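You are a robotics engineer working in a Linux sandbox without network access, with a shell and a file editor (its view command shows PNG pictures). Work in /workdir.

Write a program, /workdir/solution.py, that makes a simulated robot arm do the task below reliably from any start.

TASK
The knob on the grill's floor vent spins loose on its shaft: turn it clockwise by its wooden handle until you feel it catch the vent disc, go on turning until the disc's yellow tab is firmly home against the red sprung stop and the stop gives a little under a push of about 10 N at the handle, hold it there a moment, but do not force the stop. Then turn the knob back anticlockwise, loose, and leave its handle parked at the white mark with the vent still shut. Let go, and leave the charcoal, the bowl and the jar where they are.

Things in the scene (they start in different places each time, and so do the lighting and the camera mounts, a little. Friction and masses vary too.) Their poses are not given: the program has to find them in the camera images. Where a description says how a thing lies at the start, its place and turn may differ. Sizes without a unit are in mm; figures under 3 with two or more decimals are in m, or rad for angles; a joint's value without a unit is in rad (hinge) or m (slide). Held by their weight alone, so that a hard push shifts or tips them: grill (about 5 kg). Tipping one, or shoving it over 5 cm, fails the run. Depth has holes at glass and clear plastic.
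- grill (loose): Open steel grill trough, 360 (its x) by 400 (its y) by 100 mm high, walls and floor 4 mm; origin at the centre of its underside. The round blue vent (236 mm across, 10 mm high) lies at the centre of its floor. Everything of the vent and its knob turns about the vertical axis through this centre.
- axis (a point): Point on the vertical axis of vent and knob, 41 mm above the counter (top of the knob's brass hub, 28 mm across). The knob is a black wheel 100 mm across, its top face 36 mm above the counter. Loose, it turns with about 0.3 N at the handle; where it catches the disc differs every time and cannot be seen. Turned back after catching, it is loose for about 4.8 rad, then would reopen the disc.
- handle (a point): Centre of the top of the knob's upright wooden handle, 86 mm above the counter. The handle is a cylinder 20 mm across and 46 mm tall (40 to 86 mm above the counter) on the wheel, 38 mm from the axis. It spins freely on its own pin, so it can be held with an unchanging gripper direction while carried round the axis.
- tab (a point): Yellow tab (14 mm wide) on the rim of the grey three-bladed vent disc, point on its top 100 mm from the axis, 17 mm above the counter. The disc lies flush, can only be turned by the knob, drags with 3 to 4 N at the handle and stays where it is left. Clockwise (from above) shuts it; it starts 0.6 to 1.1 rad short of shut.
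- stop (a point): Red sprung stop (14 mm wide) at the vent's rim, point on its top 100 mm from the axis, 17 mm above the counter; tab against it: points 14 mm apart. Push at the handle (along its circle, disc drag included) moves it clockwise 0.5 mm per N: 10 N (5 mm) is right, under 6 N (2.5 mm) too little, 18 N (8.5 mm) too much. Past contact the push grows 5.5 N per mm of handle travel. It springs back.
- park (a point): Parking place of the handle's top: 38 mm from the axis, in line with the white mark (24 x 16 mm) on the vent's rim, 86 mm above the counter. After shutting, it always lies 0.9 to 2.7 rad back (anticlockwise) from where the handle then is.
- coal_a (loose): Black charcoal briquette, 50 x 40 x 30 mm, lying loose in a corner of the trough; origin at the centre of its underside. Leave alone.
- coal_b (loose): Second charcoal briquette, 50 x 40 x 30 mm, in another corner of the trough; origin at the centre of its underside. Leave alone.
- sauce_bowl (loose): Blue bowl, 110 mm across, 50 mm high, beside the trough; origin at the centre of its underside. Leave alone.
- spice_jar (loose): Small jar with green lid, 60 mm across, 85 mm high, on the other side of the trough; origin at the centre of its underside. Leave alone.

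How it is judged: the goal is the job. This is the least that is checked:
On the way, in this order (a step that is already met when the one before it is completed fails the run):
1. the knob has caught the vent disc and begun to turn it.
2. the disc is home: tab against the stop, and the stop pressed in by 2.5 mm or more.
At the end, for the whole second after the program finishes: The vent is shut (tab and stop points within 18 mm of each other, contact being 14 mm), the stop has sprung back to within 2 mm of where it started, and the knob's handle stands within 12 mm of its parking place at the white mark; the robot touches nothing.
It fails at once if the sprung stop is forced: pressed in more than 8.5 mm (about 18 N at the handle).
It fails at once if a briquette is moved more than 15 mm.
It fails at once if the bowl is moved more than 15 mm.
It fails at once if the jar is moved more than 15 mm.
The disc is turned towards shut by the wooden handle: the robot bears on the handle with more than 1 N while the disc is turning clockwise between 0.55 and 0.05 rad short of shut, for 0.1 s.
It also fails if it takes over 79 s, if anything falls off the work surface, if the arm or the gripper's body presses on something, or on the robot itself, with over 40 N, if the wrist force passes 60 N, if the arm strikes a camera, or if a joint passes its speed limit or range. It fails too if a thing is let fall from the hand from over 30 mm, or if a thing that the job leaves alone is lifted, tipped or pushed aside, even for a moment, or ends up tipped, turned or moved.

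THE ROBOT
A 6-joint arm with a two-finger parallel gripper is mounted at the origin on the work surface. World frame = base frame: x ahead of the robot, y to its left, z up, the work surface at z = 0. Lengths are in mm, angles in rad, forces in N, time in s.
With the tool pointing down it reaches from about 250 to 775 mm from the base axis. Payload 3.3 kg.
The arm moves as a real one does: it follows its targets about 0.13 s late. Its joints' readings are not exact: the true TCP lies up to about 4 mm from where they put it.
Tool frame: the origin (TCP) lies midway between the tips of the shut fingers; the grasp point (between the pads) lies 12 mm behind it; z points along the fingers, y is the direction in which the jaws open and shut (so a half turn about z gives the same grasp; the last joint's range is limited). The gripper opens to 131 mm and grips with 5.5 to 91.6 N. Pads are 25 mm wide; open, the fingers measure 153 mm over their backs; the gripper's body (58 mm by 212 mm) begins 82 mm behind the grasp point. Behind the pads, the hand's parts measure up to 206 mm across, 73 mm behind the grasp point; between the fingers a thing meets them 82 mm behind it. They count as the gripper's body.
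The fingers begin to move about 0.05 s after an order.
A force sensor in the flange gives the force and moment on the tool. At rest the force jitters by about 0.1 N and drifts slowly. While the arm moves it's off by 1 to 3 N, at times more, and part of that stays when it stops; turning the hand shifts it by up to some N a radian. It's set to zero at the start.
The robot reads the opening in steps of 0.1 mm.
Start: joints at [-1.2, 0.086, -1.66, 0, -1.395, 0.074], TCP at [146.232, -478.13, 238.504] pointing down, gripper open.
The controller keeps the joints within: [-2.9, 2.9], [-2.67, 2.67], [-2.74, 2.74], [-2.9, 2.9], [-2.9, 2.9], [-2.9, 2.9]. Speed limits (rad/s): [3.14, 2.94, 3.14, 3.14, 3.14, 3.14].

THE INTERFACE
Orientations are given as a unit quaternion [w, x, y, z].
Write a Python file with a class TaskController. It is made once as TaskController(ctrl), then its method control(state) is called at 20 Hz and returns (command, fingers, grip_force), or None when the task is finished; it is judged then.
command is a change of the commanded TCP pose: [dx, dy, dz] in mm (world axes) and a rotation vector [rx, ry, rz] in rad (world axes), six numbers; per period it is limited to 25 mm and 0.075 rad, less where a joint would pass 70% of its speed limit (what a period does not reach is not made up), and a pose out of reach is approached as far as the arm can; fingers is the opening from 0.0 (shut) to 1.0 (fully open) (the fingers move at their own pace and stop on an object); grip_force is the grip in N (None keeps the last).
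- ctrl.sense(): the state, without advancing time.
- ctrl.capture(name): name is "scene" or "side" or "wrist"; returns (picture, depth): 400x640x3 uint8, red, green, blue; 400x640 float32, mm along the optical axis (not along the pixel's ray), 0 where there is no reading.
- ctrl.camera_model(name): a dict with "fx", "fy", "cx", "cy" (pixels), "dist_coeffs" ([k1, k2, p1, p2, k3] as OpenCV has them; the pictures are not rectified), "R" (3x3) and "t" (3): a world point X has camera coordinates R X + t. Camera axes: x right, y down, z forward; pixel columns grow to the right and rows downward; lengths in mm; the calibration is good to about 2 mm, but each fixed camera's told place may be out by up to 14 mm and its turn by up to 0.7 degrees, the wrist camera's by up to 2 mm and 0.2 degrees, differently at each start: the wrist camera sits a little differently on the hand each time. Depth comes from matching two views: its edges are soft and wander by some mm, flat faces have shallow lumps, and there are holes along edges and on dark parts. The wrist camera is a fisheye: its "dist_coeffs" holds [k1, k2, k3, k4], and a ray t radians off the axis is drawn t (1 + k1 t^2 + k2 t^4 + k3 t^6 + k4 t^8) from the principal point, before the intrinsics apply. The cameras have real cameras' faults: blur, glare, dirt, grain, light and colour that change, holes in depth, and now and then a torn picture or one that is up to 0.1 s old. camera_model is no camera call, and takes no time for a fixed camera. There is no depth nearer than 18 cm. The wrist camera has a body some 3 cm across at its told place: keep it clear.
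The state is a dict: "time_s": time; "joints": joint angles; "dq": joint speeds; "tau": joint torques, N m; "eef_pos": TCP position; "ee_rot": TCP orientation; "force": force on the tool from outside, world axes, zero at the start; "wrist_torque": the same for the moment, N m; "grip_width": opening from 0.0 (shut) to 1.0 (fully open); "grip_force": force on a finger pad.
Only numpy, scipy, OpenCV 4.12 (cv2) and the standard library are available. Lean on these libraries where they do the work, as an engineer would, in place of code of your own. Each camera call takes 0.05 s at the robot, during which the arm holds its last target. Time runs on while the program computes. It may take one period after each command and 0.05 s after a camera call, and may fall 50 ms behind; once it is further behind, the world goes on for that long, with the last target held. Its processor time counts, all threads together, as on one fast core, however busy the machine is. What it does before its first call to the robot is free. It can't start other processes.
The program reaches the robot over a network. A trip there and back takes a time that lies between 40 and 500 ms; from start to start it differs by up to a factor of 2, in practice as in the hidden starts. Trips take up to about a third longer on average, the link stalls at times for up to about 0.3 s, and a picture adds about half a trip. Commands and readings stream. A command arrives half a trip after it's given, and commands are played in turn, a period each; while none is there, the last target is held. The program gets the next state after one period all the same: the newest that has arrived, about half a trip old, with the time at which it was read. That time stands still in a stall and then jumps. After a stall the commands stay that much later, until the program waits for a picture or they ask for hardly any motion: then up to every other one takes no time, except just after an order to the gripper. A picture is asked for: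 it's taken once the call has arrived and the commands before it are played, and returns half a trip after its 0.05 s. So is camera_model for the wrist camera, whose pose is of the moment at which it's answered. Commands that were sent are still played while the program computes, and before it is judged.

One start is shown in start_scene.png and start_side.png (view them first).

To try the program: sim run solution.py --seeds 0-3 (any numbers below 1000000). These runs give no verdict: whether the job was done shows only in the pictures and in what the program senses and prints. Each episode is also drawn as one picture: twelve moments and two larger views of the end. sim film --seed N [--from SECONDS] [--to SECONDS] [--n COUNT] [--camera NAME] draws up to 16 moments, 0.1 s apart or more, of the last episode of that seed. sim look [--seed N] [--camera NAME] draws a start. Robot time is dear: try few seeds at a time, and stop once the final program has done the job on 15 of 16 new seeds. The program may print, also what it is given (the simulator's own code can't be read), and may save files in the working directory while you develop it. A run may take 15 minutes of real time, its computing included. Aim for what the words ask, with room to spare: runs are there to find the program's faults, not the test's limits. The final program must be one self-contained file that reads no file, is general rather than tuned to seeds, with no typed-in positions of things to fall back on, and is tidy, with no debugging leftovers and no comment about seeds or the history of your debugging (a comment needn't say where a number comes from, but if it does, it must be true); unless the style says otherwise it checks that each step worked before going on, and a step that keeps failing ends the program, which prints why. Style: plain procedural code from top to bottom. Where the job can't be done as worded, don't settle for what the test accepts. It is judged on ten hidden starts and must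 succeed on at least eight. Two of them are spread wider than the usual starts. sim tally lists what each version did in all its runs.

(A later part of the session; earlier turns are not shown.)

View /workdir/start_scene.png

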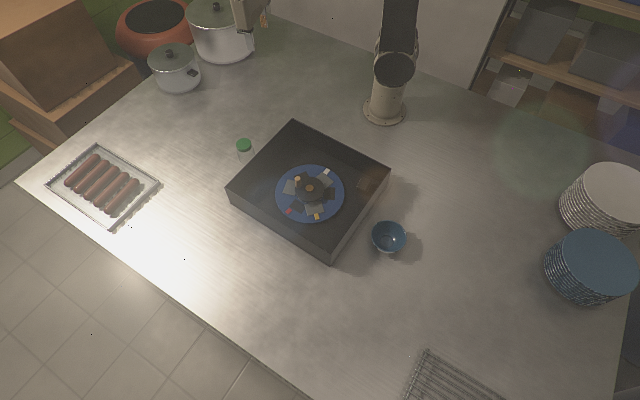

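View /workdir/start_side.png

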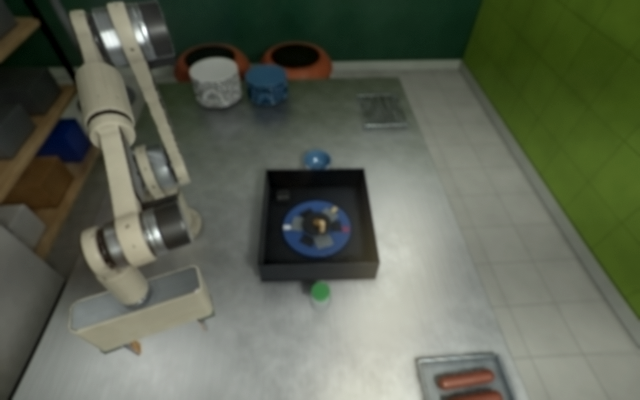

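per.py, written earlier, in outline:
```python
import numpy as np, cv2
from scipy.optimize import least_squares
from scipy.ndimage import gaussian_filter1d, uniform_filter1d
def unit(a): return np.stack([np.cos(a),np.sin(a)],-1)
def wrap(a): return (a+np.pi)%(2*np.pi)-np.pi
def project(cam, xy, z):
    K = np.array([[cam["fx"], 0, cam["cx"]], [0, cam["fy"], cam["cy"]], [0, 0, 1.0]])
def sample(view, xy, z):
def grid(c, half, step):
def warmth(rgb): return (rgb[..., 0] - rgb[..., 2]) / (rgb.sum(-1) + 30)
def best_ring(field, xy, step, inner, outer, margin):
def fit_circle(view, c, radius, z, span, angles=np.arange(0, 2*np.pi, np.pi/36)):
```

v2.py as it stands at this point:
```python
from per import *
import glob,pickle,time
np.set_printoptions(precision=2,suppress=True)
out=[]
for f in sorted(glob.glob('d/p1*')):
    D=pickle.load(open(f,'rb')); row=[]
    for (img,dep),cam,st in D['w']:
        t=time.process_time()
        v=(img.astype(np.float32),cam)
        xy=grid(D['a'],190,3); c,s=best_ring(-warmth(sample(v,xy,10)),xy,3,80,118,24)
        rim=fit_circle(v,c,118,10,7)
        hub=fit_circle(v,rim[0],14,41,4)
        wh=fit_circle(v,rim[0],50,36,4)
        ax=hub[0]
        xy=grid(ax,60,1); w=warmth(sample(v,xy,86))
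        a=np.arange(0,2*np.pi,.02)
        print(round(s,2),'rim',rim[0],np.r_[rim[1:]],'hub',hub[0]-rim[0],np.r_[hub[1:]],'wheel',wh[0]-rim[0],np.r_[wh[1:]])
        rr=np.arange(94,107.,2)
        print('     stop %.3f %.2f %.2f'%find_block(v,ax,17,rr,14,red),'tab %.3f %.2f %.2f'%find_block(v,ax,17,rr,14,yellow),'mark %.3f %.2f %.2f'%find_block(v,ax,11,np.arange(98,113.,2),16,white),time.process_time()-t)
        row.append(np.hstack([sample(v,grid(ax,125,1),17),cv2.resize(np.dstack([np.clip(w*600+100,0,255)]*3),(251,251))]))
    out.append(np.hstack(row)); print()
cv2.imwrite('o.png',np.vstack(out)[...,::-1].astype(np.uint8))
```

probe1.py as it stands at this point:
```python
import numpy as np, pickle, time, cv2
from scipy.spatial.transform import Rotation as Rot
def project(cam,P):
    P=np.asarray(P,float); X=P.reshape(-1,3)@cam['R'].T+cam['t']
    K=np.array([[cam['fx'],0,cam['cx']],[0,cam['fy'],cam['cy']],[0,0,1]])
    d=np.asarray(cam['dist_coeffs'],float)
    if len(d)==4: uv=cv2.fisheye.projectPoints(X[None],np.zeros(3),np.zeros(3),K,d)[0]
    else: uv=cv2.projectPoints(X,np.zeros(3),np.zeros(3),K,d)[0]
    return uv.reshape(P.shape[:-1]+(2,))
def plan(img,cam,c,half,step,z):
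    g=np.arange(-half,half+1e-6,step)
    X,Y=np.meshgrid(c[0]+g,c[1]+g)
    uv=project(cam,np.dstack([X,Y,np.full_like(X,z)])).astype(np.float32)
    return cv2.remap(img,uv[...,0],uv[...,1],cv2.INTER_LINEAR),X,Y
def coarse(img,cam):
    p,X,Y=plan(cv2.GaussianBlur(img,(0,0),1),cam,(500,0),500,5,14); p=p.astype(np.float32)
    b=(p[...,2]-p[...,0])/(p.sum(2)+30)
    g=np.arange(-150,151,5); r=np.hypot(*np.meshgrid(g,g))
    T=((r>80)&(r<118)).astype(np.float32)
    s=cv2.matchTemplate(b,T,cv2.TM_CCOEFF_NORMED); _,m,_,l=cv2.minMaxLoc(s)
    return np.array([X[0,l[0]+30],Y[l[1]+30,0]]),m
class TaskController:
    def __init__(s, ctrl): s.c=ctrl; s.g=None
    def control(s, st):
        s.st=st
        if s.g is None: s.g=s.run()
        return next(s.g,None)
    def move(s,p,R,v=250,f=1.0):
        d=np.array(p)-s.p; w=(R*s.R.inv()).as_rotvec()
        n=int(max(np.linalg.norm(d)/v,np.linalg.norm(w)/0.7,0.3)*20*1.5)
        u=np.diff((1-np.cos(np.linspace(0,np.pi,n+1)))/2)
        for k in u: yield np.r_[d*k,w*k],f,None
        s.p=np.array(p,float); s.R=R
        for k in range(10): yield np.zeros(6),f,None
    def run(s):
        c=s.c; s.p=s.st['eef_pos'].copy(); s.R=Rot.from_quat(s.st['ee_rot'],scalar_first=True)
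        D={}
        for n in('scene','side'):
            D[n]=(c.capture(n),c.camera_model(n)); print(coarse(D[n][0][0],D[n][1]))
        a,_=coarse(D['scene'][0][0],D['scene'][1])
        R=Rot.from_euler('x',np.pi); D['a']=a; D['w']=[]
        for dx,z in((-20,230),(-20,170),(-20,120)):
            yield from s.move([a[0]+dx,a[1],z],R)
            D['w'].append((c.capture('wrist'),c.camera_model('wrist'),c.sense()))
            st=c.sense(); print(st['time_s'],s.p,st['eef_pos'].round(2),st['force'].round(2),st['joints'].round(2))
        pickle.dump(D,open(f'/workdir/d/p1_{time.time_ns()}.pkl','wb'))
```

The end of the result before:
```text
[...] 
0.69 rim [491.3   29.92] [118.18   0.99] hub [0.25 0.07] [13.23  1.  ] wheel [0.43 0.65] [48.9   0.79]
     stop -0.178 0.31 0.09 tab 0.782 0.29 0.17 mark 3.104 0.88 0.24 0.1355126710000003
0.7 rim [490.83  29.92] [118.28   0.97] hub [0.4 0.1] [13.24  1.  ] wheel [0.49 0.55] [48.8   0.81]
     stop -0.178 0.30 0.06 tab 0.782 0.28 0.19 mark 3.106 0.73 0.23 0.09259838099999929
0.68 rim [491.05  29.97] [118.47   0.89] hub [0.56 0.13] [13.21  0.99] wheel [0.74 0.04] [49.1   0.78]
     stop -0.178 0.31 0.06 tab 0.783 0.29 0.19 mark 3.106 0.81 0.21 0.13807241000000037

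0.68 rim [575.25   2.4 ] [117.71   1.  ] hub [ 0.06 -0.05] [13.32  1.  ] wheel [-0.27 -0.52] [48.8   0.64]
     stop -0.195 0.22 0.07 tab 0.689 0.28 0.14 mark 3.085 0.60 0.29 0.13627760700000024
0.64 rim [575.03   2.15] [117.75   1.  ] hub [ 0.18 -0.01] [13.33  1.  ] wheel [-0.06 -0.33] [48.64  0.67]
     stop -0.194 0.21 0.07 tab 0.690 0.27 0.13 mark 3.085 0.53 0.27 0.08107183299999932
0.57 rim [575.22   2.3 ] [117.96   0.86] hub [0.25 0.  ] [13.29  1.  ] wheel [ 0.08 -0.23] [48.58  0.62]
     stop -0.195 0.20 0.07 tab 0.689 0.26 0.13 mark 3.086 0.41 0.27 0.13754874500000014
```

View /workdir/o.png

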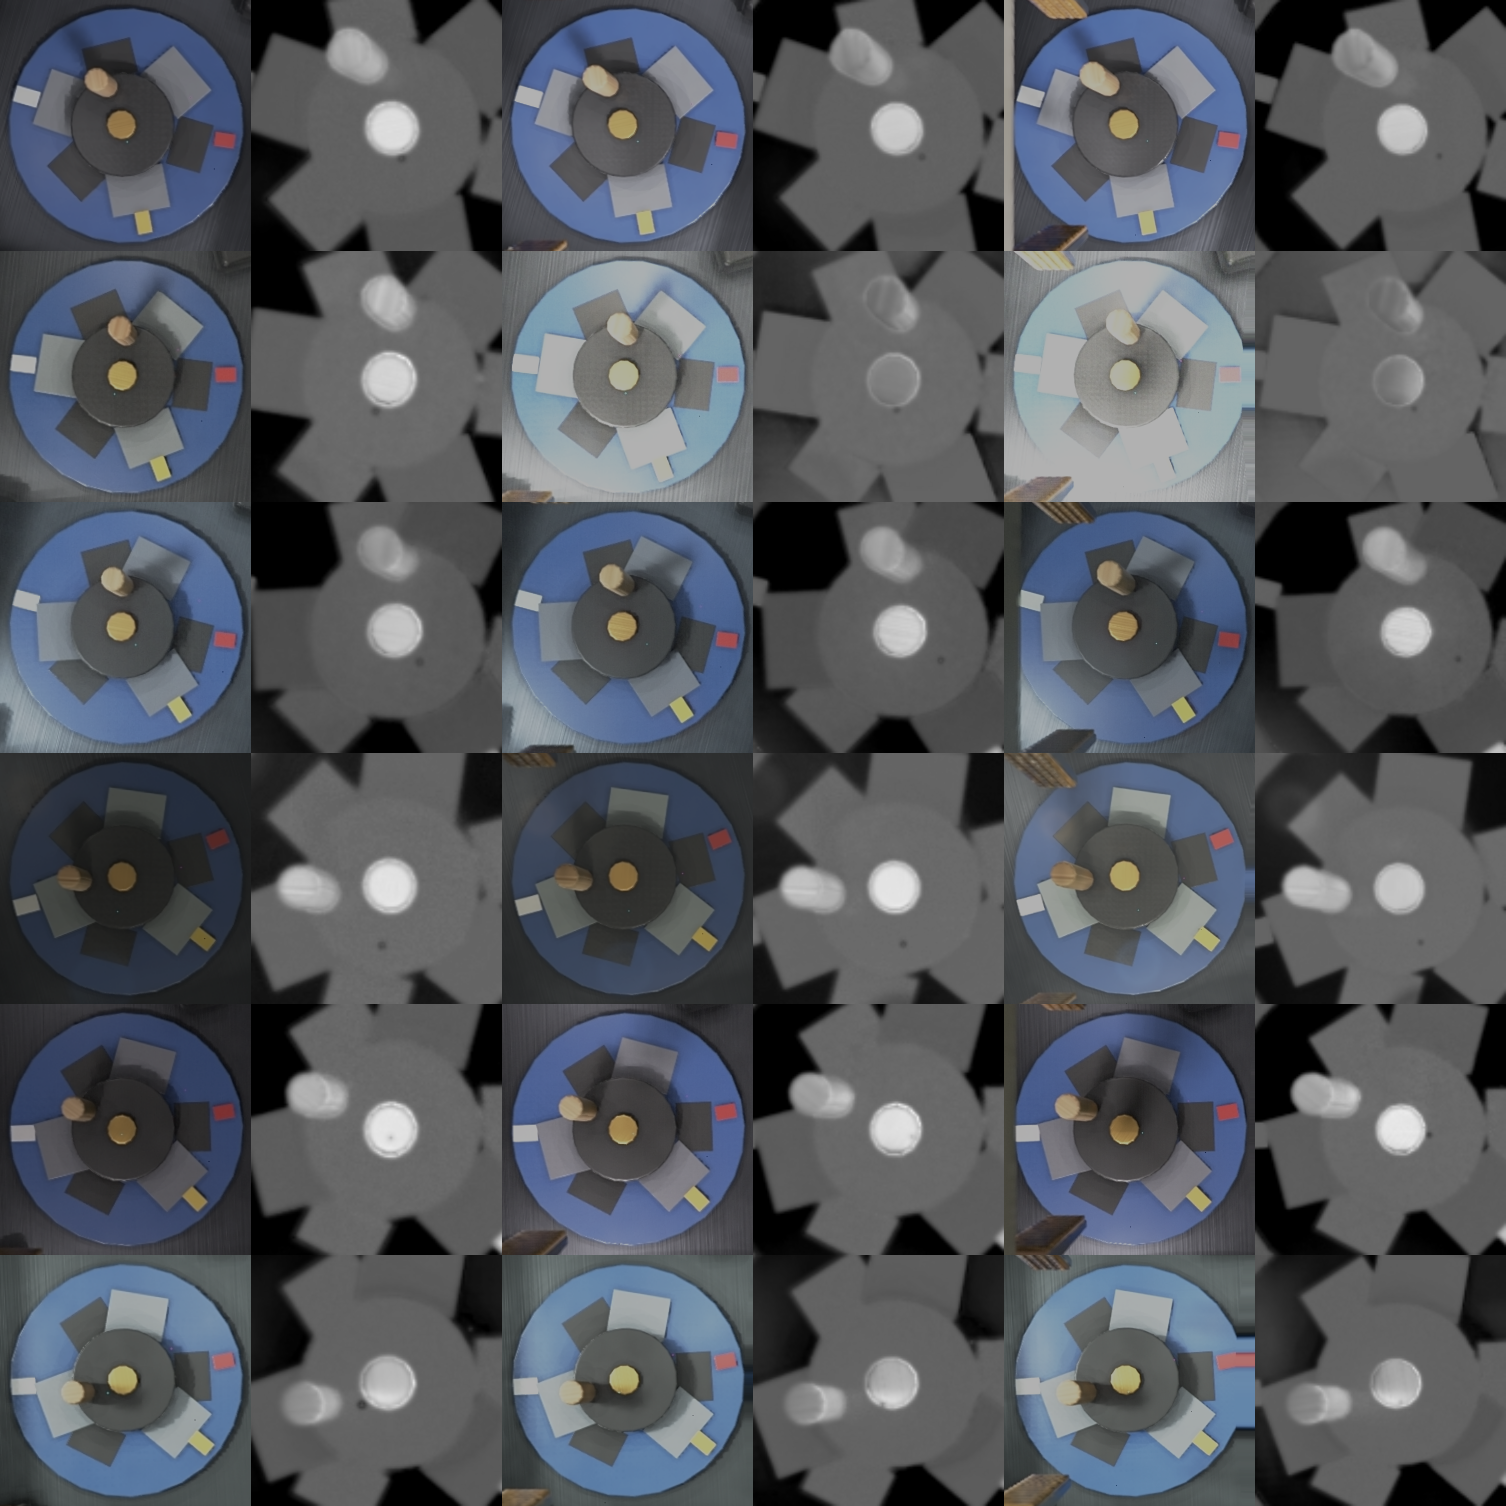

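```bash
cd /workdir; cat >> per.py <<'E'
def find_handle(view, axis):
    cam=view[1]; eye=(-cam['R'].T@cam['t'])[:2]
    ang=np.arange(0,2*np.pi,.01); tops=axis+38*unit(ang)
    disc=grid((0,0),8,2).reshape(-1,2); disc=disc[np.linalg.norm(disc,axis=1)<=8]
    w=warmth(sample(view,tops[:,None]+disc,86)).mean(1)
    a0=ang[w.argmax()]
    ang=a0+np.arange(-.35,.35,.01); tops=axis+38*unit(ang)
    away=np.arctan2(*(tops[35]-eye)[::-1]); rimang=away+np.linspace(-1.7,1.7,35); u=unit(rimang)
    e=np.linalg.norm(sample(view,tops[:,None]+u*8.5,86)-sample(view,tops[:,None]+u*11,86),axis=-1)
    k=np.sqrt(e).mean(1).argmax()
    c,r,q=fit_circle(view,tops[k],9.7,86,2,rimang)
    return ang[k],c,r,q,w.max()-np.median(w)
E
cat > v3.py <<'E'
from per import *
import glob,pickle,time
np.set_printoptions(precision=2,suppress=True)
for f in sorted(glob.glob('d/p1*')):
    D=pickle.load(open(f,'rb')); row=[]
    for (img,dep),cam,st in D['w']:
        v=(img.astype(np.float32),cam)
        xy=grid(D['a'],190,3); c,s=best_ring(-warmth(sample(v,xy,10)),xy,3,80,118,24)
        rim=fit_circle(v,c,118,10,7)
        ax=fit_circle(v,rim[0],14,41,4)[0]
        a,c,r,q,w=find_handle(v,ax)
        print(np.r_[a,np.arctan2(*(c-ax)[::-1])%(2*np.pi),np.linalg.norm(c-ax),r,q,w],c)
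    print()
E
python3 v3.py
(cat per.py; sed -n '/^def plan/,/^class/p' probe1.py | sed '$d' | sed 's/project(cam,np.dstack(\[X,Y,np.full_like(X,z)\]))/project(cam,np.dstack([X,Y]),z)/'; cat <<'E'
import pickle,time
from scipy.spatial.transform import Rotation as Rot
np.set_printoptions(precision=2,suppress=True)
class TaskController:
    def __init__(s, ctrl): s.c=ctrl; s.g=None; s.f=1.; s.gf=30; s.L=[]; s.tag=''; s.th=0; s.V=[]
    def control(s, st):
        s.st=st
        if s.g is None: s.g=s.run()
        r=next(s.g,None)
        s.L.append((s.tag,s.th,s.p.copy(),st))
        if r is None: pickle.dump((s.L,s.V,s.cen),open(f'/workdir/d/p2_{time.time_ns()}.pkl','wb'))
        return r
    def go(s,p,w=np.zeros(3)):
        d=np.array(p)-s.p; s.p=np.array(p,float); return np.r_[d,w],s.f,s.gf
    def wait(s,n):
        for k in range(n): yield s.go(s.p)
    def move(s,p,R=None,v=250):
        R=s.R if R is None else R
        d=np.array(p)-s.p; w=(R*s.R.inv()).as_rotvec()
        n=int(max(np.linalg.norm(d)/v,np.linalg.norm(w)/0.7,0.3)*20*1.5)
        u=np.diff((1-np.cos(np.linspace(0,np.pi,n+1)))/2)
        for k in u: yield s.go(s.p+d*k,w*k)
        s.R=R
        yield from s.wait(8)
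    def look(s):
        i,d=s.c.capture('wrist'); cam=s.c.camera_model('wrist'); s.V.append((i,cam,s.tag,s.th,s.c.sense())); return i.astype(np.float32),cam
    def arc(s,th,v):
        n=int(abs(th-s.th)*38/v*20)+1
        for t in np.linspace(s.th,th,n+1)[1:]:
            s.th=t; yield s.go(np.r_[s.cen+38*unit(t),s.p[2]])
    def run(s):
        c=s.c; s.p=s.st['eef_pos'].copy(); s.R=Rot.from_quat(s.st['ee_rot'],scalar_first=True)
        a,_=coarse(c.capture('scene')[0],c.camera_model('scene'))
        yield from s.move([a[0]-20,a[1],230],Rot.from_euler('x',np.pi))
        v=s.look()
        xy=grid(a,190,3); cc,_=best_ring(-warmth(sample(v,xy,10)),xy,3,80,118,24)
        ax=fit_circle(v,fit_circle(v,cc,118,10,7)[0],14,41,4)[0]
        h=find_handle(v,ax)[0]; rr=np.arange(94,107.,2)
        stop=find_block(v,ax,17,rr,14,red)[0]; tab=find_block(v,ax,17,rr,14,yellow)[0]
        s.cen=ax; s.th=h; H=ax+38*unit(h); s.f=.45
        print(ax,h,stop,tab)
        yield from s.move([*H,120],Rot.from_euler('xz',[np.pi,stop+.8]))
        s.look()
        yield from s.move([*H,55],v=80)
        s.tag='tare'; yield from s.wait(10); F0=s.st['force']
        s.tag='grip'; s.f=0.; s.gf=10; yield from s.wait(30); print('g10',s.st['force']-F0,s.st['grip_width']*131,s.st['grip_force'])
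        s.gf=40; yield from s.wait(15); print('g40',s.st['force']-F0,s.st['grip_width']*131,s.st['grip_force'], 'u',unit(h))
        s.tag='stiff'
        for d in(.7,-.7,0):
            yield s.go([*(H+d*unit(h)),55]); yield from s.wait(15); print(d,(s.st['force']-F0)[:2]@unit(h),(s.st['eef_pos'][:2]-H)@unit(h))
        gap=tab-stop-.14
        def meas():
            v=s.look(); a=find_block(v,ax,17,rr,14,red); b=find_block(v,ax,17,rr,14,yellow)
            F=(c.sense()['force']-F0); u=unit(s.th)
            print('%.1f th %.3f'%(c.sense()['time_s'],s.th),'stop %.3f %.2f %.2f'%a,'tab %.3f %.2f %.2f'%b,'Fr %.1f Ft %.1f Fz %.1f'%(F[:2]@u,F[:2]@[-u[1],u[0]],F[2]))
            return a[0],b[0]
        for k in range(10):
            s.tag='turn'; yield from s.arc(s.th-(gap-.1),15); s.tag='rest'; yield from s.wait(10)
            a,b=meas(); gap=wrap(b-stop-.14)
            if gap<.15: break
        s.tag='back'; yield from s.arc(s.th+.06,5); yield from s.wait(15); meas()
        s.tag='fwd'; yield from s.arc(s.th-.06-gap+.03,5); yield from s.wait(15); meas()
        for k in range(12):
            s.tag='push'; yield from s.arc(s.th-.015,5); yield from s.wait(10); a,b=meas()
            if stop-a>.05: break
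        s.tag='hold'; yield from s.wait(30); meas()
        s.tag='ret'; yield from s.arc(s.th+.2,8);yield from s.wait(10); meas(); yield from s.arc(s.th+1,25);yield from s.wait(10); meas()
        s.f=.45; s.tag='open'; yield from s.wait(20); print(s.st['force']-F0)
        yield from s.move([*s.p[:2],150])
E
) > probe2.py; sim run probe2.py --seeds 0-2
```

```text
[ 4.36  4.36 37.84  9.71  1.    0.13] [ 508.19 -107.21]
[ 4.36  4.36 37.84  9.75  1.    0.08] [ 508.35 -107.33]
[ 4.36  4.36 37.76  9.87  1.    0.08] [ 508.54 -107.3 ]

[ 4.81  4.81 37.89  9.76  1.    0.13] [517.63  24.74]
[ 4.82  4.82 37.78 10.16  1.    0.04] [517.71  24.69]
[ 4.81  4.82 37.71 10.27  0.94  0.03] [518.03  24.64]

[ 4.76  4.76 37.83  9.57  1.    0.1 ] [589.13  79.73]
[ 4.76  4.76 37.79  9.58  1.    0.12] [589.12  79.72]
[ 4.76  4.76 37.81  9.53  1.    0.14] [589.3   79.72]

[ 3.03  3.04 37.41  9.82  0.86  0.14] [578.31 -54.37]
[ 3.03  3.04 37.29  9.88  0.94  0.14] [578.32 -54.3 ]
[ 3.04  3.04 37.31  9.89  0.97  0.13] [578.4 -54.3]

[ 3.62  3.62 37.96  9.24  1.    0.12] [457.8   12.61]
[ 3.62  3.62 37.81  9.27  1.    0.09] [457.63  12.68]
[ 3.62  3.61 38.02  9.14  1.    0.1 ] [457.77  12.77]

[ 2.85  2.85 38.14  9.19  1.    0.08] [538.76  13.28]
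[ 2.82  2.85 38.14  9.    0.97  0.06] [538.72  13.22]
[ 2.82  2.83 37.08  9.97  1.    0.06] [540.18  13.67]

seed 0: ran (58.93 s, 0.05 s of it while the program computed)
  peaks (forces smoothed over 0.04 s; joint_speed as a share of its limit): {'wrist_N': 12.07, 'joint_speed': 0.26}
  printed:
    [513.9   62.46] 4.8100000000000005 -0.019791429462975074 1.2046784189856599
    g10 [ 0.22 -2.81  2.44] 19.67896020734868 9.977067410945892
    g40 [-0.04 -3.4   2.49] 19.2076078670529 39.96055139461532 u [ 0.1 -1. ]
    0.7 -0.04818641469919968 0.6920024643804571
    -0.7 2.4061415245148794 0.48770184597857785
    0 4.3603181464818395 0.29170613417507113
    17.4 th 3.826 stop -0.033 0.07 0.02 tab -2.096 0.06 0.04 Fr 0.8 Ft 0.9 Fz 6.5
    19.0 th 3.886 stop -0.033 0.07 0.03 tab -2.090 0.06 0.04 Fr 1.0 Ft 0.6 Fz 6.1
    36.8 th 6.072 stop -0.029 0.06 0.01 tab -0.024 0.03 0.01 Fr 4.9 Ft -0.6 Fz 0.9
    37.9 th 6.057 stop -0.029 0.06 0.01 tab -0.024 0.03 0.01 Fr 5.0 Ft -0.4 Fz 0.9
    38.9 th 6.042 stop -0.029 0.06 0.01 tab -0.024 0.03 0.01 Fr 5.1 Ft -0.3 Fz 1.2
    39.9 th 6.027 stop -0.029 0.06 0.01 tab -0.024 0.03 0.02 Fr 5.1 Ft 0.0 Fz 1.1
    41.0 th 6.012 stop -0.028 0.06 0.01 tab -0.024 0.03 0.01 Fr 5.0 Ft 0.0 Fz 0.9
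    42.0 th 5.997 stop -0.029 0.06 0.01 tab -0.023 0.03 0.02 Fr 5.0 Ft 0.2 Fz 1.3
    43.0 th 5.982 stop -0.029 0.06 0.01 tab -0.022 0.03 0.01 Fr 4.9 Ft 0.0 Fz 1.4
    44.1 th 5.967 stop -0.032 0.06 0.01 tab -0.025 0.03 0.01 Fr 4.5 Ft 0.5 Fz 6.3
    45.1 th 5.952 stop -0.030 0.06 0.01 tab -0.025 0.03 0.01 Fr 4.8 Ft 0.6 Fz 5.6
    46.2 th 5.937 stop -0.031 0.06 0.01 tab -0.025 0.03 0.01 Fr 5.2 Ft 0.5 Fz 5.5
    47.2 th 5.922 stop -0.035 0.06 0.01 tab -0.025 0.03 0.01 Fr 5.7 Ft 0.2 Fz 5.4
    48.2 th 5.907 stop -0.032 0.06 0.01 tab -0.025 0.03 0.01 Fr 5.9 Ft 0.5 Fz 5.6
    49.3 th 5.892 stop -0.033 0.06 0.01 tab -0.025 0.03 0.01 Fr 6.2 Ft 0.5 Fz 5.2
    51.2 th 5.892 stop -0.033 0.06 0.01 tab -0.026 0.03 0.01 Fr 5.9 Ft 0.7 Fz 5.2
    53.1 th 6.092 stop -0.029 0.06 0.01 tab -0.025 0.03 0.01 Fr 7.4 Ft -1.0 Fz 0.1
    55.5 th 7.092 stop -0.019 0.04 0.03 tab 1.198 0.04 0.02 Fr 7.0 Ft 0.1 Fz 6.0
    [ 0.06 -0.37 -0.23]
seed 1: ran (46.63 s, 0.18 s of it while the program computed)
  peaks (forces smoothed over 0.04 s; joint_speed as a share of its limit): {'wrist_N': 17.07, 'joint_speed': 0.25}
  printed:
    [587.51 117.6 ] 4.760000000000001 0.12317465905554892 0.9848509059251542
    g10 [-0.03 -2.41  2.87] 19.67896020734868 9.98192310333252
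    g40 [ 0.22 -2.64  3.08] 19.2076078670529 39.96988641098142 u [ 0.05 -1.  ]
    0.7 -0.3934584110273245 0.7685894673924685
    -0.7 0.7466313033103801 0.7909654013501629
    0 3.705239528700065 0.5010553023370099
    17.2 th 4.138 stop 0.109 0.29 0.05 tab 0.976 0.30 0.18 Fr 2.4 Ft 0.1 Fz 13.3
    19.7 th 3.525 stop 0.111 0.29 0.04 tab 0.981 0.23 0.17 Fr 0.9 Ft 0.6 Fz 12.1
    22.1 th 2.907 stop 0.111 0.30 0.04 tab 0.985 0.24 0.18 Fr -6.9 Ft 0.1 Fz 2.0
    24.5 th 2.286 stop 0.099 0.32 0.05 tab 0.617 0.30 0.18 Fr -4.8 Ft 3.2 Fz 5.5
    25.9 th 2.032 stop 0.098 0.32 0.07 tab 0.377 0.34 0.18 Fr -1.9 Ft 3.2 Fz 7.6
    27.5 th 2.092 stop 0.101 0.32 0.07 tab 0.380 0.34 0.18 Fr -1.2 Ft 2.9 Fz 9.2
    29.6 th 1.948 stop 0.098 0.27 0.00 tab 0.296 0.23 0.00 Fr -1.0 Ft 3.4 Fz 7.4
    30.6 th 1.933 stop 0.098 0.26 0.00 tab 0.284 0.19 0.00 Fr -0.3 Ft 3.3 Fz 7.8
    31.6 th 1.918 stop 0.098 0.25 0.00 tab 0.272 0.17 0.01 Fr -0.0 Ft 3.3 Fz 8.3
    32.5 th 1.903 stop 0.096 0.25 0.00 tab 0.254 0.16 0.00 Fr -0.5 Ft 3.4 Fz 7.7
    33.5 th 1.888 stop 0.089 0.24 0.00 tab 0.243 0.16 0.00 Fr -0.5 Ft 3.7 Fz 8.0
    34.4 th 1.873 stop 0.085 0.24 0.00 tab 0.238 0.16 0.00 Fr 0.3 Ft 4.4 Fz 8.8
    35.4 th 1.858 stop 0.081 0.23 0.00 tab 0.234 0.16 0.00 Fr 0.8 Ft 5.1 Fz 9.1
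    36.4 th 1.843 stop 0.077 0.23 0.00 tab 0.229 0.16 0.00 Fr 1.5 Ft 6.0 Fz 9.9
    37.3 th 1.828 stop 0.073 0.23 0.00 tab 0.225 0.16 0.01 Fr 0.3 Ft 6.5 Fz 10.3
    39.1 th 1.828 stop 0.073 0.23 0.00 tab 0.226 0.16 0.01 Fr 0.4 Ft 6.6 Fz 10.1
    40.9 th 2.028 stop 0.103 0.23 0.00 tab 0.255 0.16 0.00 Fr -5.1 Ft -0.5 Fz 9.1
    43.3 th 3.028 stop 0.104 0.18 0.02 tab 0.254 0.12 0.00 Fr -5.2 Ft 0.3 Fz 4.9
    [-0.37  0.22 -0.54]
seed 2: ran (42.78 s, 0.33 s of it while the program computed)
  peaks (forces smoothed over 0.04 s; joint_speed as a share of its limit): {'wrist_N': 22.78, 'joint_speed': 0.24}
  printed:
    [615.63 -58.34] 3.0300000000000002 -0.4042367687132433 0.661836770682724
    g10 [-0.33 -0.75  2.38] 19.67896020734868 9.983709901571274
    g40 [-0.26 -0.52  2.73] 19.2076078670529 39.97279587434605 u [-0.99  0.11]
    0.7 -0.7282261049708328 0.496504702253167
    -0.7 -1.0141248612993703 0.45263567402502586
    0 -1.0106387882712795 0.47049574234683555
    16.0 th 2.204 stop -0.403 0.21 0.04 tab 0.660 0.21 0.14 Fr 9.4 Ft 0.9 Fz 17.4
    18.9 th 1.379 stop -0.415 0.21 0.05 tab 0.085 0.23 0.14 Fr 4.9 Ft 3.4 Fz 13.6
    20.4 th 1.131 stop -0.414 0.21 0.05 tab -0.139 0.22 0.14 Fr 0.3 Ft 3.3 Fz 12.2
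    22.0 th 1.191 stop -0.413 0.21 0.04 tab -0.137 0.23 0.14 Fr 1.7 Ft 2.6 Fz 14.7
    24.3 th 1.035 stop -0.416 0.17 0.00 tab -0.227 0.10 0.00 Fr 0.3 Ft 3.3 Fz 12.2
    25.3 th 1.020 stop -0.413 0.17 0.00 tab -0.236 0.09 0.00 Fr 0.2 Ft 3.2 Fz 12.7
    26.3 th 1.005 stop -0.418 0.17 0.00 tab -0.251 0.09 0.00 Fr 0.6 Ft 3.3 Fz 12.2
    27.3 th 0.990 stop -0.428 0.16 0.00 tab -0.267 0.09 0.00 Fr 0.3 Ft 3.5 Fz 12.5
    28.2 th 0.975 stop -0.433 0.16 0.00 tab -0.273 0.09 0.00 Fr 0.7 Ft 4.2 Fz 12.6
    29.3 th 0.960 stop -0.438 0.16 0.00 tab -0.278 0.09 0.00 Fr 0.9 Ft 4.6 Fz 13.0
    30.2 th 0.945 stop -0.443 0.16 0.00 tab -0.283 0.09 0.00 Fr 1.3 Ft 5.5 Fz 13.3
    31.2 th 0.930 stop -0.448 0.16 0.00 tab -0.287 0.09 0.00 Fr 1.8 Ft 6.8 Fz 13.3
    32.2 th 0.915 stop -0.452 0.15 0.00 tab -0.292 0.09 0.00 Fr 2.0 Ft 7.7 Fz 13.7
    33.2 th 0.900 stop -0.457 0.15 0.00 tab -0.298 0.09 0.00 Fr 1.8 Ft 8.9 Fz 13.9
    35.1 th 0.900 stop -0.457 0.15 0.00 tab -0.297 0.09 0.00 Fr 2.0 Ft 8.9 Fz 13.9
    36.9 th 1.100 stop -0.421 0.16 0.00 tab -0.262 0.09 0.00 Fr 8.6 Ft 0.7 Fz 16.4
    39.3 th 2.100 stop -0.415 0.15 0.00 tab -0.257 0.08 0.00 Fr 1.3 Ft -0.4 Fz 16.3
    [ 0.21 -0.24 -0.52]
seed 0 drawn, picture: /workdir/pics/film_11_0.png
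seed 1 drawn, picture: /workdir/pics/film_11_1.png
seed 2 drawn, picture: /workdir/pics/film_11_2.png
3 run
```

```bash
cd /workdir; python3 -c "import matplotlib; print(matplotlib.__version__)"; cat > plot.py <<'E'
import numpy as np,cv2
def plot(t,series,h=200,w=1800):
    im=np.full((h,w,3),255,np.uint8); lo=min(np.min(s) for s in series.values()); hi=max(np.max(s) for s in series.values())
    Y=lambda v:(h-8-(v-lo)/(hi-lo+1e-9)*(h-16)); X=lambda v:40+(v-t[0])/(t[-1]-t[0])*(w-50)
    st=min(s for s in(.1,.2,.5,1,2,5,10,50) if (hi-lo)/s<12)
    for v in np.arange(np.ceil(lo/st),hi/st)*st:
        cv2.line(im,(40,int(Y(v))),(w,int(Y(v))),(120,)*3 if abs(v)<1e-9 else (220,)*3); cv2.putText(im,'%g'%round(v,2),(0,int(Y(v))+4),0,.4,(0,0,0))
    for v in np.arange(np.ceil(t[0]),t[-1],2):
        cv2.line(im,(int(X(v)),0),(int(X(v)),h),(220,)*3); cv2.putText(im,'%g'%v,(int(X(v)),h-2),0,.4,(0,0,0))
    for i,((n,s),c) in enumerate(zip(series.items(),[(0,0,220),(0,150,0),(220,0,0),(0,150,200)])):
        cv2.polylines(im,[np.c_[X(t),Y(np.array(s))].astype(np.int32)],False,c,1,cv2.LINE_AA); cv2.putText(im,n,(60+80*i,14),0,.5,c)
    return im
E
cat > v4.py <<'E'
from per import *
from plot import plot
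import glob,pickle
rows=[];P=[]
for f in sorted(glob.glob('d/p2*')):
    L,V,cen=pickle.load(open(f,'rb'))
    rows.append(np.hstack([cv2.resize(V[i][0],(480,300)) for i in (1,2,4,-4)]))
    i0=[i for i,l in enumerate(L) if l[0]=='tare'][-1]; L=[l for l in L[i0:] if l[0]!='open']
    t=np.array([l[3]['time_s'] for l in L]); F=np.array([l[3]['force'] for l in L]); F-=F[0]
    p=np.array([l[3]['eef_pos'] for l in L]); d=p[:,:2]-cen; r=np.linalg.norm(d,axis=1); u=d/r[:,None]; tt=np.c_[-u[:,1],u[:,0]]
    th=np.array([l[1] for l in L])
    P+= [plot(t,{'Ft':(F[:,:2]*tt).sum(1),'Fr':(F[:,:2]*u).sum(1),'Fz':F[:,2]},300),plot(t,{'lag':np.clip(38*wrap(np.arctan2(u[:,1],u[:,0])-th),-3,7),'r':r-38,'z':p[:,2]-55},200)]
cv2.imwrite('o.png',np.vstack(rows)[...,::-1]);cv2.imwrite('o2.png',np.vstack(P))
E
python3 v4.py
```

View /workdir/o.png

View /workdir/o2.png

```text
Traceback (most recent call last):
  File "<string>", line 1, in <module>
    import matplotlib; print(matplotlib.__version__)
    ^^^^^^^^^^^^^^^^^
ModuleNotFoundError: No module named 'matplotlib'
```

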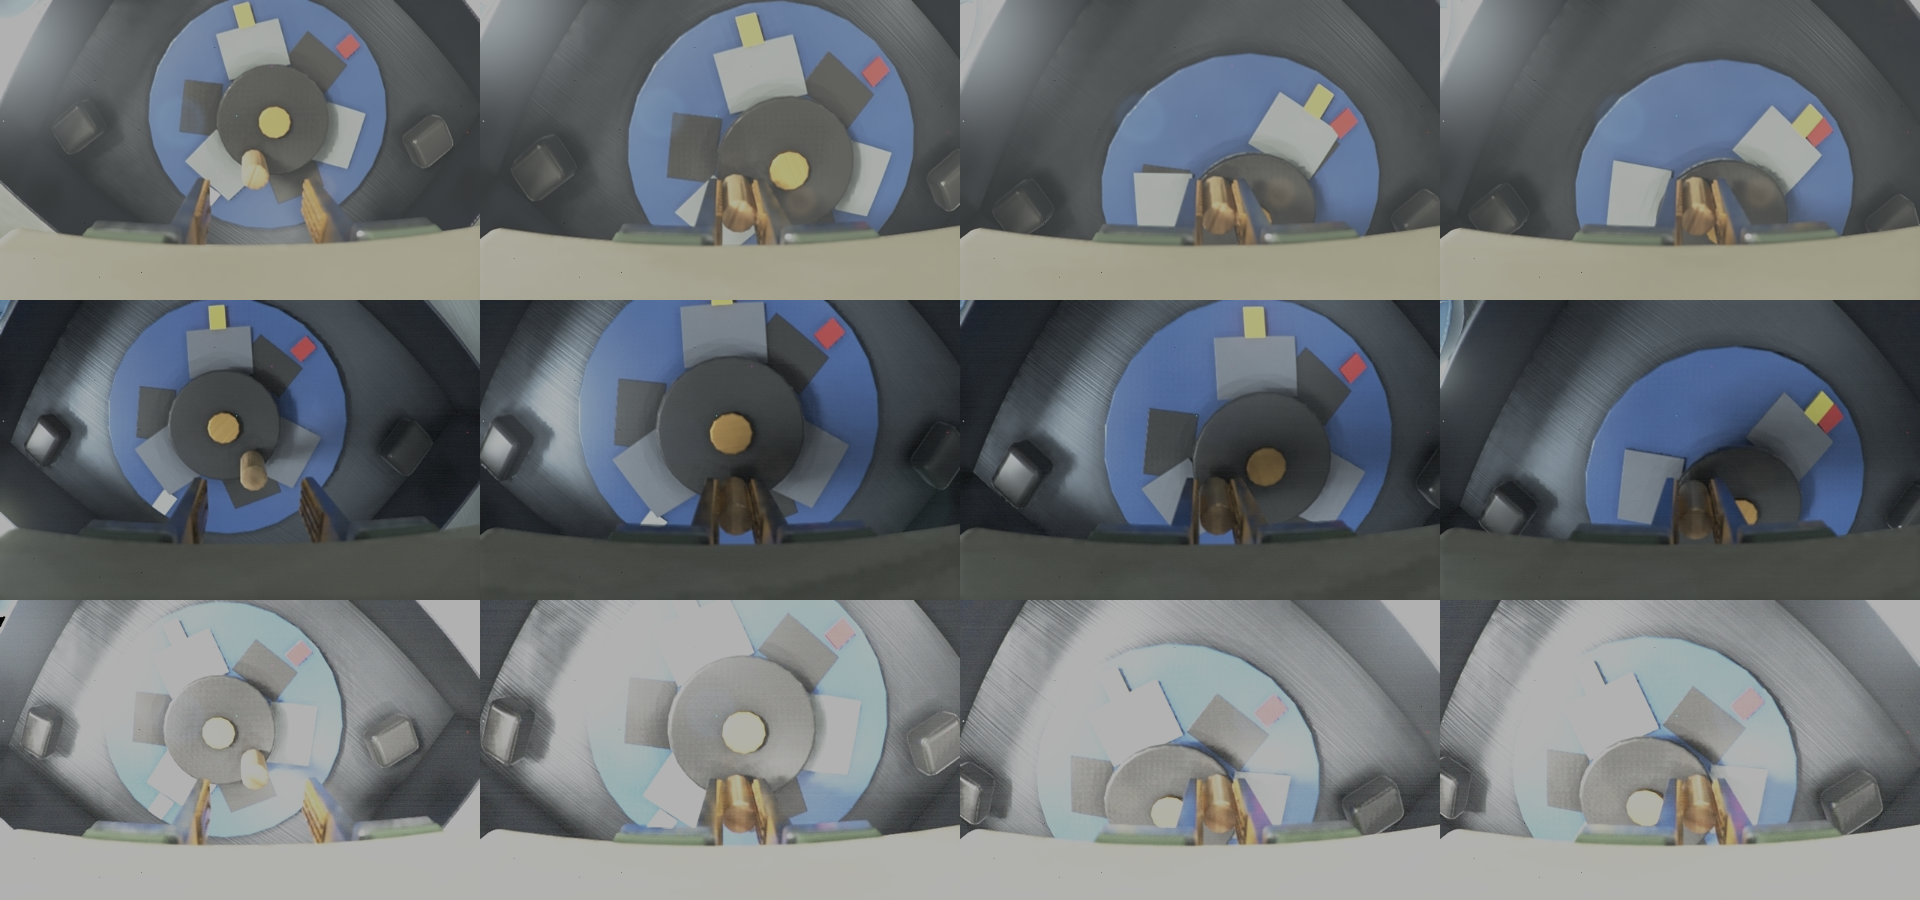

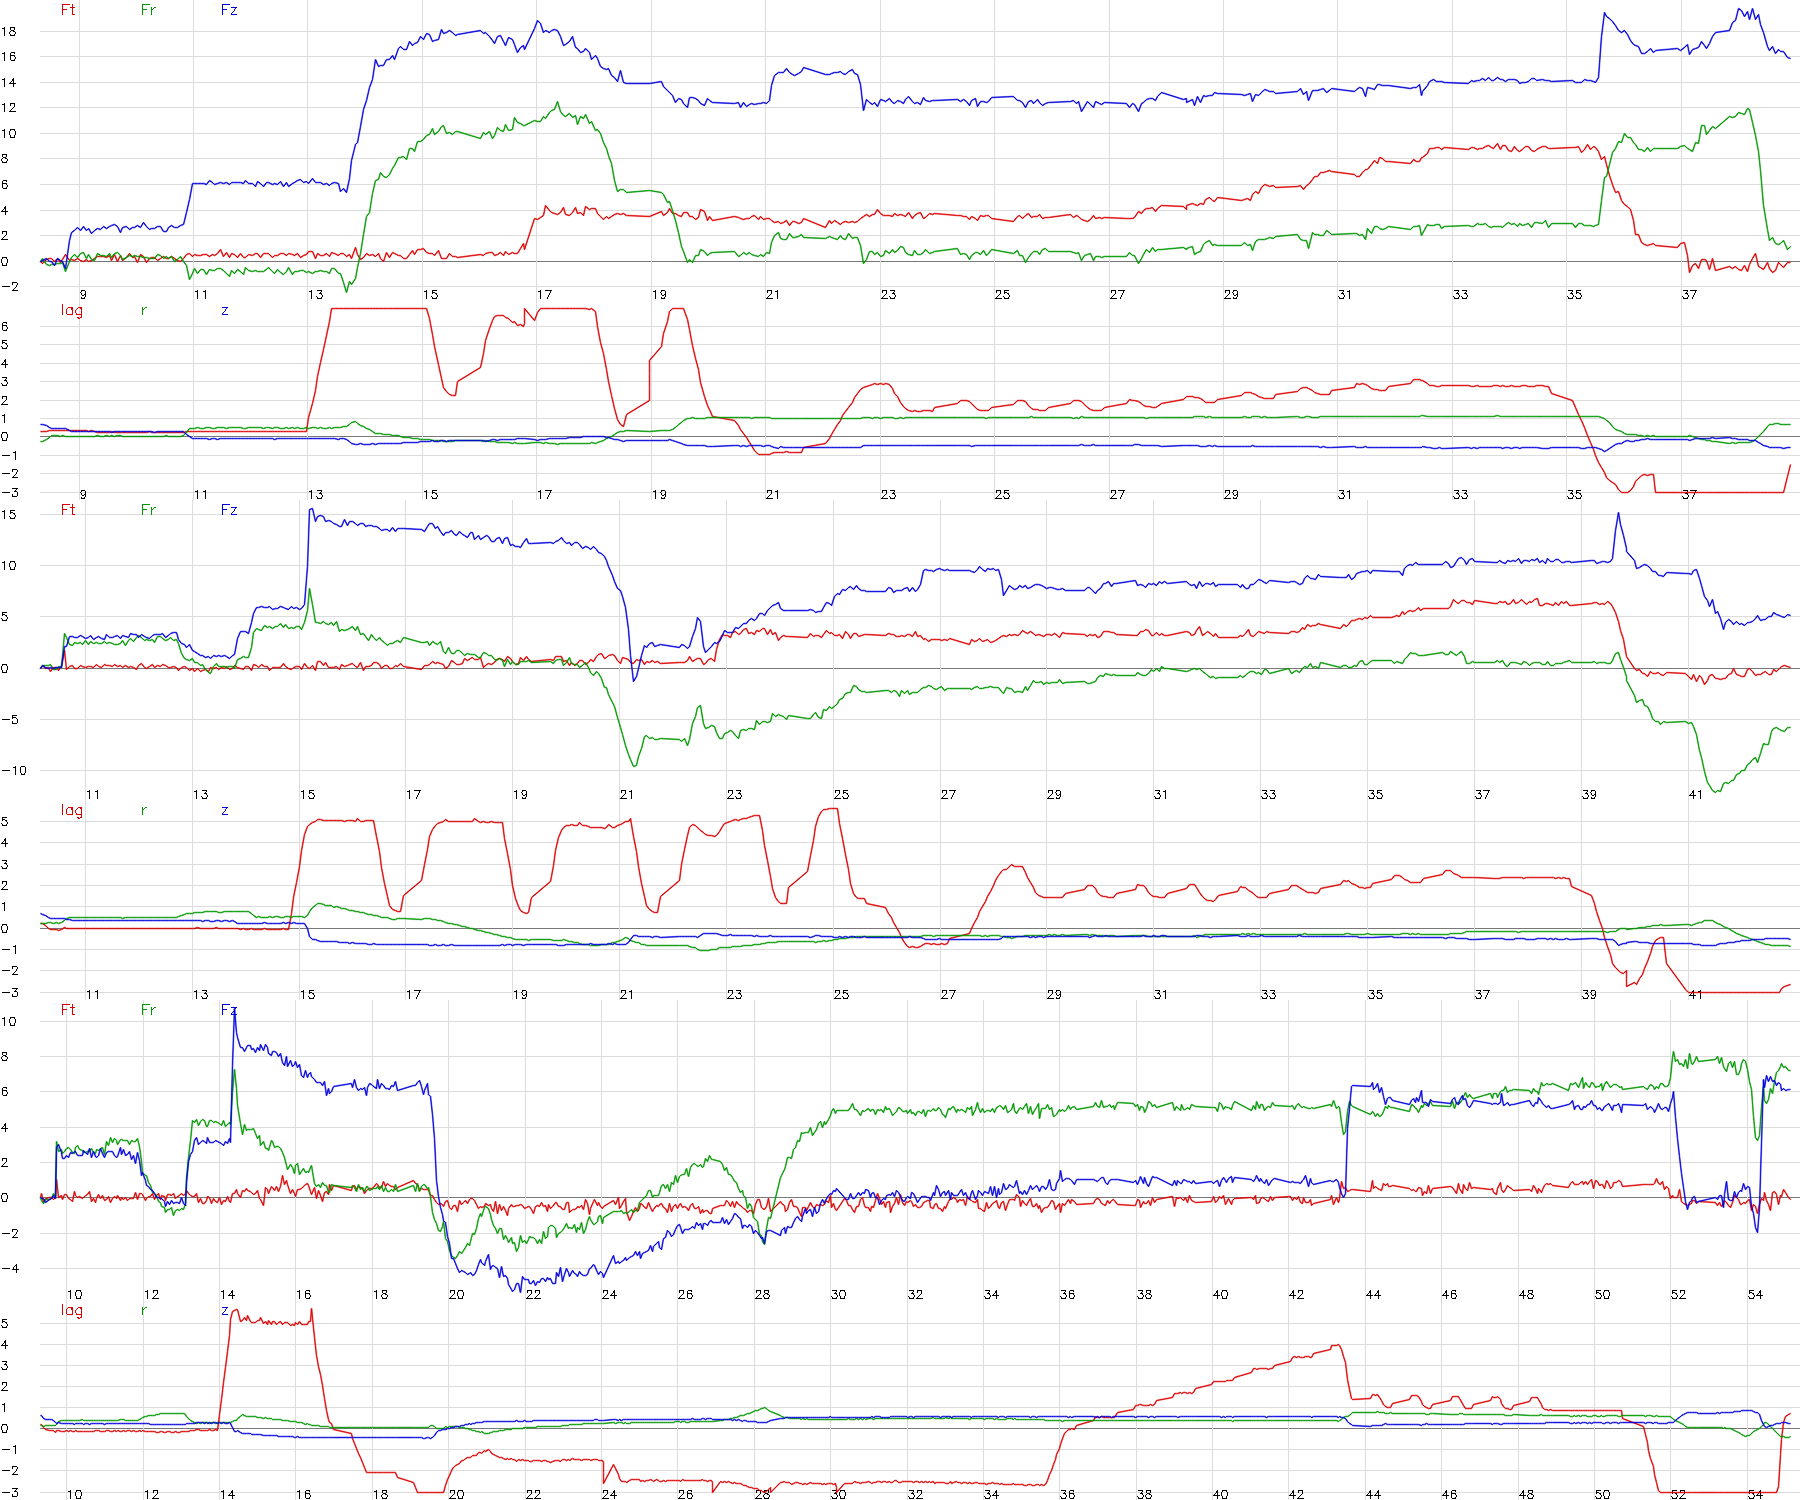

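```bash
cd /workdir; cat > v5.py <<'E'
from per import *
import glob,pickle
np.set_printoptions(precision=2,suppress=True,linewidth=200)
f=sorted(glob.glob('d/p2*'))[2]
L,V,cen=pickle.load(open(f,'rb'))
j0=None
for l in L[::5]:
    s=l[3]
    if 34.5<s['time_s']<46 or 50<s['time_s']<53:
        j0=s['joints'] if j0 is None else j0
        print('%.2f'%s['time_s'],l[0],l[2],s['eef_pos']-l[2],(s['joints']-j0)*1000,s['tau'],s['force'])
E
python3 v5.py
```

```text
34.52 fwd [549.52  49.23  55.  ] [-0.59 -2.63  0.57] [0. 0. 0. 0. 0. 0.] [  8.52 -15.94  20.28   1.04  -3.5    0.35] [ -5.22 -13.     1.01]
34.78 fwd [549.94  50.41  55.  ] [-0.49 -2.61  0.59] [ 1.99  1.33  1.85  0.02 -0.51  2.02] [  8.49 -15.93  20.2    1.05  -3.54   0.35] [ -4.8  -12.87   0.81]
35.03 fwd [550.31  51.6   55.  ] [-0.43 -2.65  0.58] [ 3.95  2.58  3.52  0.02 -0.98  3.94] [  8.42 -15.93  20.13   1.08  -3.56   0.35] [ -5.05 -12.7    0.4 ]
35.27 fwd [550.65  52.8   55.  ] [-0.35 -2.7   0.58] [ 5.87  3.73  5.07  0.03 -1.36  5.88] [  8.34 -15.94  20.09   1.09  -3.58   0.35] [ -5.39 -12.72   0.7 ]
35.53 fwd [550.95  54.01  55.  ] [-0.25 -2.69  0.59] [ 7.94  4.83  6.59  0.03 -1.77  7.97] [  8.26 -15.92  20.02   1.11  -3.61   0.35] [ -5.06 -13.01   0.85]
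35.77 fwd [551.06  54.5   55.  ] [-0.07 -2.02  0.58] [ 9.95  5.81  7.88  0.01 -2.19  9.96] [  8.18 -15.92  19.96   1.13  -3.63   0.35] [ -4.78 -12.26   0.68]
36.02 fwd [551.06  54.5   55.  ] [ 0.23 -0.81  0.57] [12.    6.75  9.16  0.02 -2.53 12.04] [  8.1  -15.91  19.9    1.14  -3.65   0.35] [ -5.11 -12.66   1.74]
36.28 fwd [551.06  54.5   55.  ] [ 0.38 -0.1   0.58] [13.22  7.24  9.83  0.05 -2.73 13.15] [  7.94 -15.93  19.79   1.16  -3.68   0.35] [ -4.84 -12.12   1.25]
36.94 push [550.93  53.94  55.  ] [0.51 0.48 0.56] [13.24  7.27  9.84  0.08 -2.7  13.25] [  7.98 -15.92  19.81   1.16  -3.67   0.35] [ -4.44 -12.     1.21]
37.20 push [550.93  53.94  55.  ] [0.51 0.46 0.58] [13.24  7.22  9.82  0.04 -2.7  13.25] [  5.7  -17.38  18.86   1.16  -3.61   0.08] [ -4.69 -12.26   1.09]
37.44 push [550.93  53.94  55.  ] [0.5  0.45 0.57] [13.23  7.25  9.82  0.03 -2.71 13.21] [  5.67 -17.47  18.72   1.17  -3.6   -0.03] [ -4.82 -11.98   1.27]
38.08 push [550.8   53.38  55.  ] [0.65 1.03 0.58] [13.25  7.24  9.84  0.04 -2.7  13.21] [  5.12 -17.81  18.52   1.16  -3.59  -0.07] [ -4.89 -11.95   1.25]
38.33 push [550.8   53.38  55.  ] [0.62 1.02 0.56] [13.25  7.26  9.81  0.04 -2.7  13.19] [  3.38 -19.08  17.62   1.16  -3.52  -0.38] [ -4.39 -12.08   0.87]
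38.94 push [550.71  53.02  55.  ] [0.74 1.39 0.57] [13.24  7.26  9.85  0.03 -2.71 13.07] [  3.41 -19.09  17.59   1.17  -3.51  -0.36] [ -4.4  -11.81   0.9 ]
39.19 push [550.66  52.83  55.  ] [0.77 1.56 0.56] [13.22  7.26  9.82  0.04 -2.71 12.65] [  1.51 -20.38  16.79   1.16  -3.47  -0.34] [ -4.56 -11.93   1.03]
39.44 push [550.66  52.83  55.  ] [0.77 1.56 0.58] [13.24  7.23  9.81  0.02 -2.73 12.14] [  1.13 -20.77  16.42   1.17  -3.42  -0.34] [ -4.53 -12.01   1.03]
40.08 push [550.51  52.28  55.  ] [0.93 2.12 0.57] [13.24  7.25  9.84  0.02 -2.71 12.12] [  1.09 -20.79  16.39   1.17  -3.43  -0.35] [ -4.76 -12.09   1.15]
40.33 push [550.51  52.28  55.  ] [0.91 2.13 0.56] [13.24  7.26  9.81  0.06 -2.71 11.35] [ -1.15 -22.48  15.27   1.17  -3.34  -0.35] [ -4.69 -12.22   1.2 ]
40.58 push [550.46  52.1   55.  ] [1.   2.29 0.58] [13.22  7.24  9.84  0.03 -2.69 11.16] [ -1.12 -22.51  15.18   1.17  -3.33  -0.34] [ -4.34 -11.98   1.39]
41.22 push [550.35  51.73  55.  ] [1.08 2.68 0.56] [13.25  7.25  9.81  0.04 -2.7  10.97] [ -2.38 -23.44  14.63   1.17  -3.3   -0.34] [ -4.79 -12.09   1.14]
41.46 push [550.35  51.73  55.  ] [1.08 2.67 0.59] [13.24  7.23  9.84  0.04 -2.74 10.28] [ -3.37 -24.33  13.94   1.17  -3.24  -0.35] [ -4.68 -12.03   0.94]
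42.10 push [550.19  51.19  55.  ] [1.25 3.22 0.58] [13.24  7.22  9.82  0.06 -2.71 10.22] [ -3.36 -24.33  13.91   1.17  -3.24  -0.35] [ -4.61 -11.99   1.13]
42.34 push [550.19  51.19  55.  ] [1.24 3.22 0.57] [13.25  7.22  9.8   0.03 -2.72  9.65] [ -5.55 -26.08  12.79   1.16  -3.17  -0.35] [ -4.78 -12.13   1.18]
42.60 push [550.19  51.19  55.  ] [1.24 3.22 0.56] [13.26  7.27  9.82  0.02 -2.71  9.3 ] [ -5.6  -26.2   12.61   1.17  -3.14  -0.35] [ -4.8  -12.25   1.09]
43.23 push [550.02  50.64  55.  ] [1.41 3.76 0.58] [13.25  7.23  9.82  0.04 -2.73  9.32] [ -6.12 -26.63  12.37   1.17  -3.13  -0.38] [ -4.75 -11.82   1.24]
43.47 push [550.02  50.64  55.  ] [1.41 2.89 0.5 ] [11.45  7.27  9.72  0.48 -2.75  7.76] [ -6.87 -34.23   7.36   0.85  -2.85  -0.35] [ -5.92 -11.07   0.43]
44.12 push [549.9   50.28  55.  ] [1.17 1.13 0.12] [ 7.74  7.23  8.75  0.54 -2.72  7.25] [ -6.17 -39.32   5.27   0.87  -2.67  -0.35] [ -5.06 -11.78   6.54]
44.38 push [549.84  50.1   55.  ] [1.21 1.19 0.15] [ 7.54  7.12  8.67  0.53 -2.75  6.86] [ -6.4  -39.78   4.89   0.87  -2.61  -0.35] [ -5.13 -11.61   6.2 ]
44.62 push [549.84  50.1   55.  ] [1.   0.74 0.19] [ 6.8   6.57  8.02  0.52 -2.72  6.38] [ -6.02 -38.8    5.35   0.87  -2.57  -0.35] [ -4.52 -11.73   5.89]
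45.26 push [549.65  49.57  55.  ] [1.21 1.27 0.22] [ 6.77  6.53  8.04  0.54 -2.72  6.32] [ -6.12 -38.84   5.33   0.87  -2.56  -0.35] [ -4.53 -11.86   5.86]
45.50 push [549.65  49.57  55.  ] [1.08 0.87 0.2 ] [ 6.1   6.26  7.62  0.51 -2.7   5.64] [ -5.83 -38.46   5.26   0.87  -2.48  -0.35] [ -4.76 -12.21   5.59]
45.76 push [549.58  49.39  55.  ] [1.05 0.87 0.22] [ 5.81  6.02  7.34  0.5  -2.69  5.43] [ -5.97 -38.79   5.25   0.87  -2.46  -0.35] [ -4.55 -11.92   5.66]
50.07 hold [549.03  47.97  55.  ] [0.89 0.6  0.29] [ 2.99  4.32  5.22  0.52 -2.67  2.73] [ -5.64 -38.71   4.96   0.88  -2.12  -0.35] [ -3.45 -12.16   5.21]
50.32 hold [549.03  47.97  55.  ] [0.91 0.6  0.29] [ 2.99  4.34  5.24  0.49 -2.64  2.74] [ -5.65 -38.71   4.96   0.88  -2.11  -0.35] [ -3.2  -12.23   5.43]
50.57 hold [549.03  47.97  55.  ] [0.91 0.61 0.3 ] [ 3.    4.31  5.23  0.52 -2.65  2.73] [ -5.65 -38.72   4.97   0.87  -2.12  -0.35] [ -3.37 -12.26   5.45]
51.27 ret [549.31  48.68  55.  ] [ 0.62 -0.12  0.29] [ 2.99  4.36  5.26  0.46 -2.67  2.71] [ -5.64 -38.71   4.97   0.88  -2.12  -0.35] [ -3.53 -12.34   5.45]
51.53 ret [549.96  50.46  55.  ] [-0.04 -1.9   0.27] [ 2.98  4.35  5.21  0.49 -2.65  2.74] [ -1.78 -35.     7.26   0.87  -2.26   0.  ] [ -3.57 -12.35   5.21]
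51.78 ret [550.51  52.28  55.  ] [-0.61 -3.71  0.27] [ 3.    4.35  5.21  0.5  -2.68  4.54] [  5.32 -28.28  11.91   0.87  -2.6    0.34] [ -3.33 -12.23   5.24]
52.03 ret [550.97  54.12  55.  ] [-1.03 -5.21  0.31] [ 3.63  4.33  5.27  0.44 -2.61  7.57] [  9.25 -22.04  16.3    0.87  -2.93   0.35] [ -2.18 -13.42   5.89]
52.28 ret [551.21  55.24  55.  ] [-0.95 -4.63  0.61] [ 6.57  4.37  6.08  0.46 -2.6  10.72] [  8.92 -16.53  18.04   0.88  -3.21   0.34] [ -2.51 -13.33   1.62]
52.53 ret [551.21  55.24  55.  ] [-0.67 -3.1   0.77] [ 9.21  4.7   6.91  0.5  -2.58 13.14] [  8.46 -15.93  18.44   0.86  -3.39   0.35] [ -2.46 -13.12   0.08]
```

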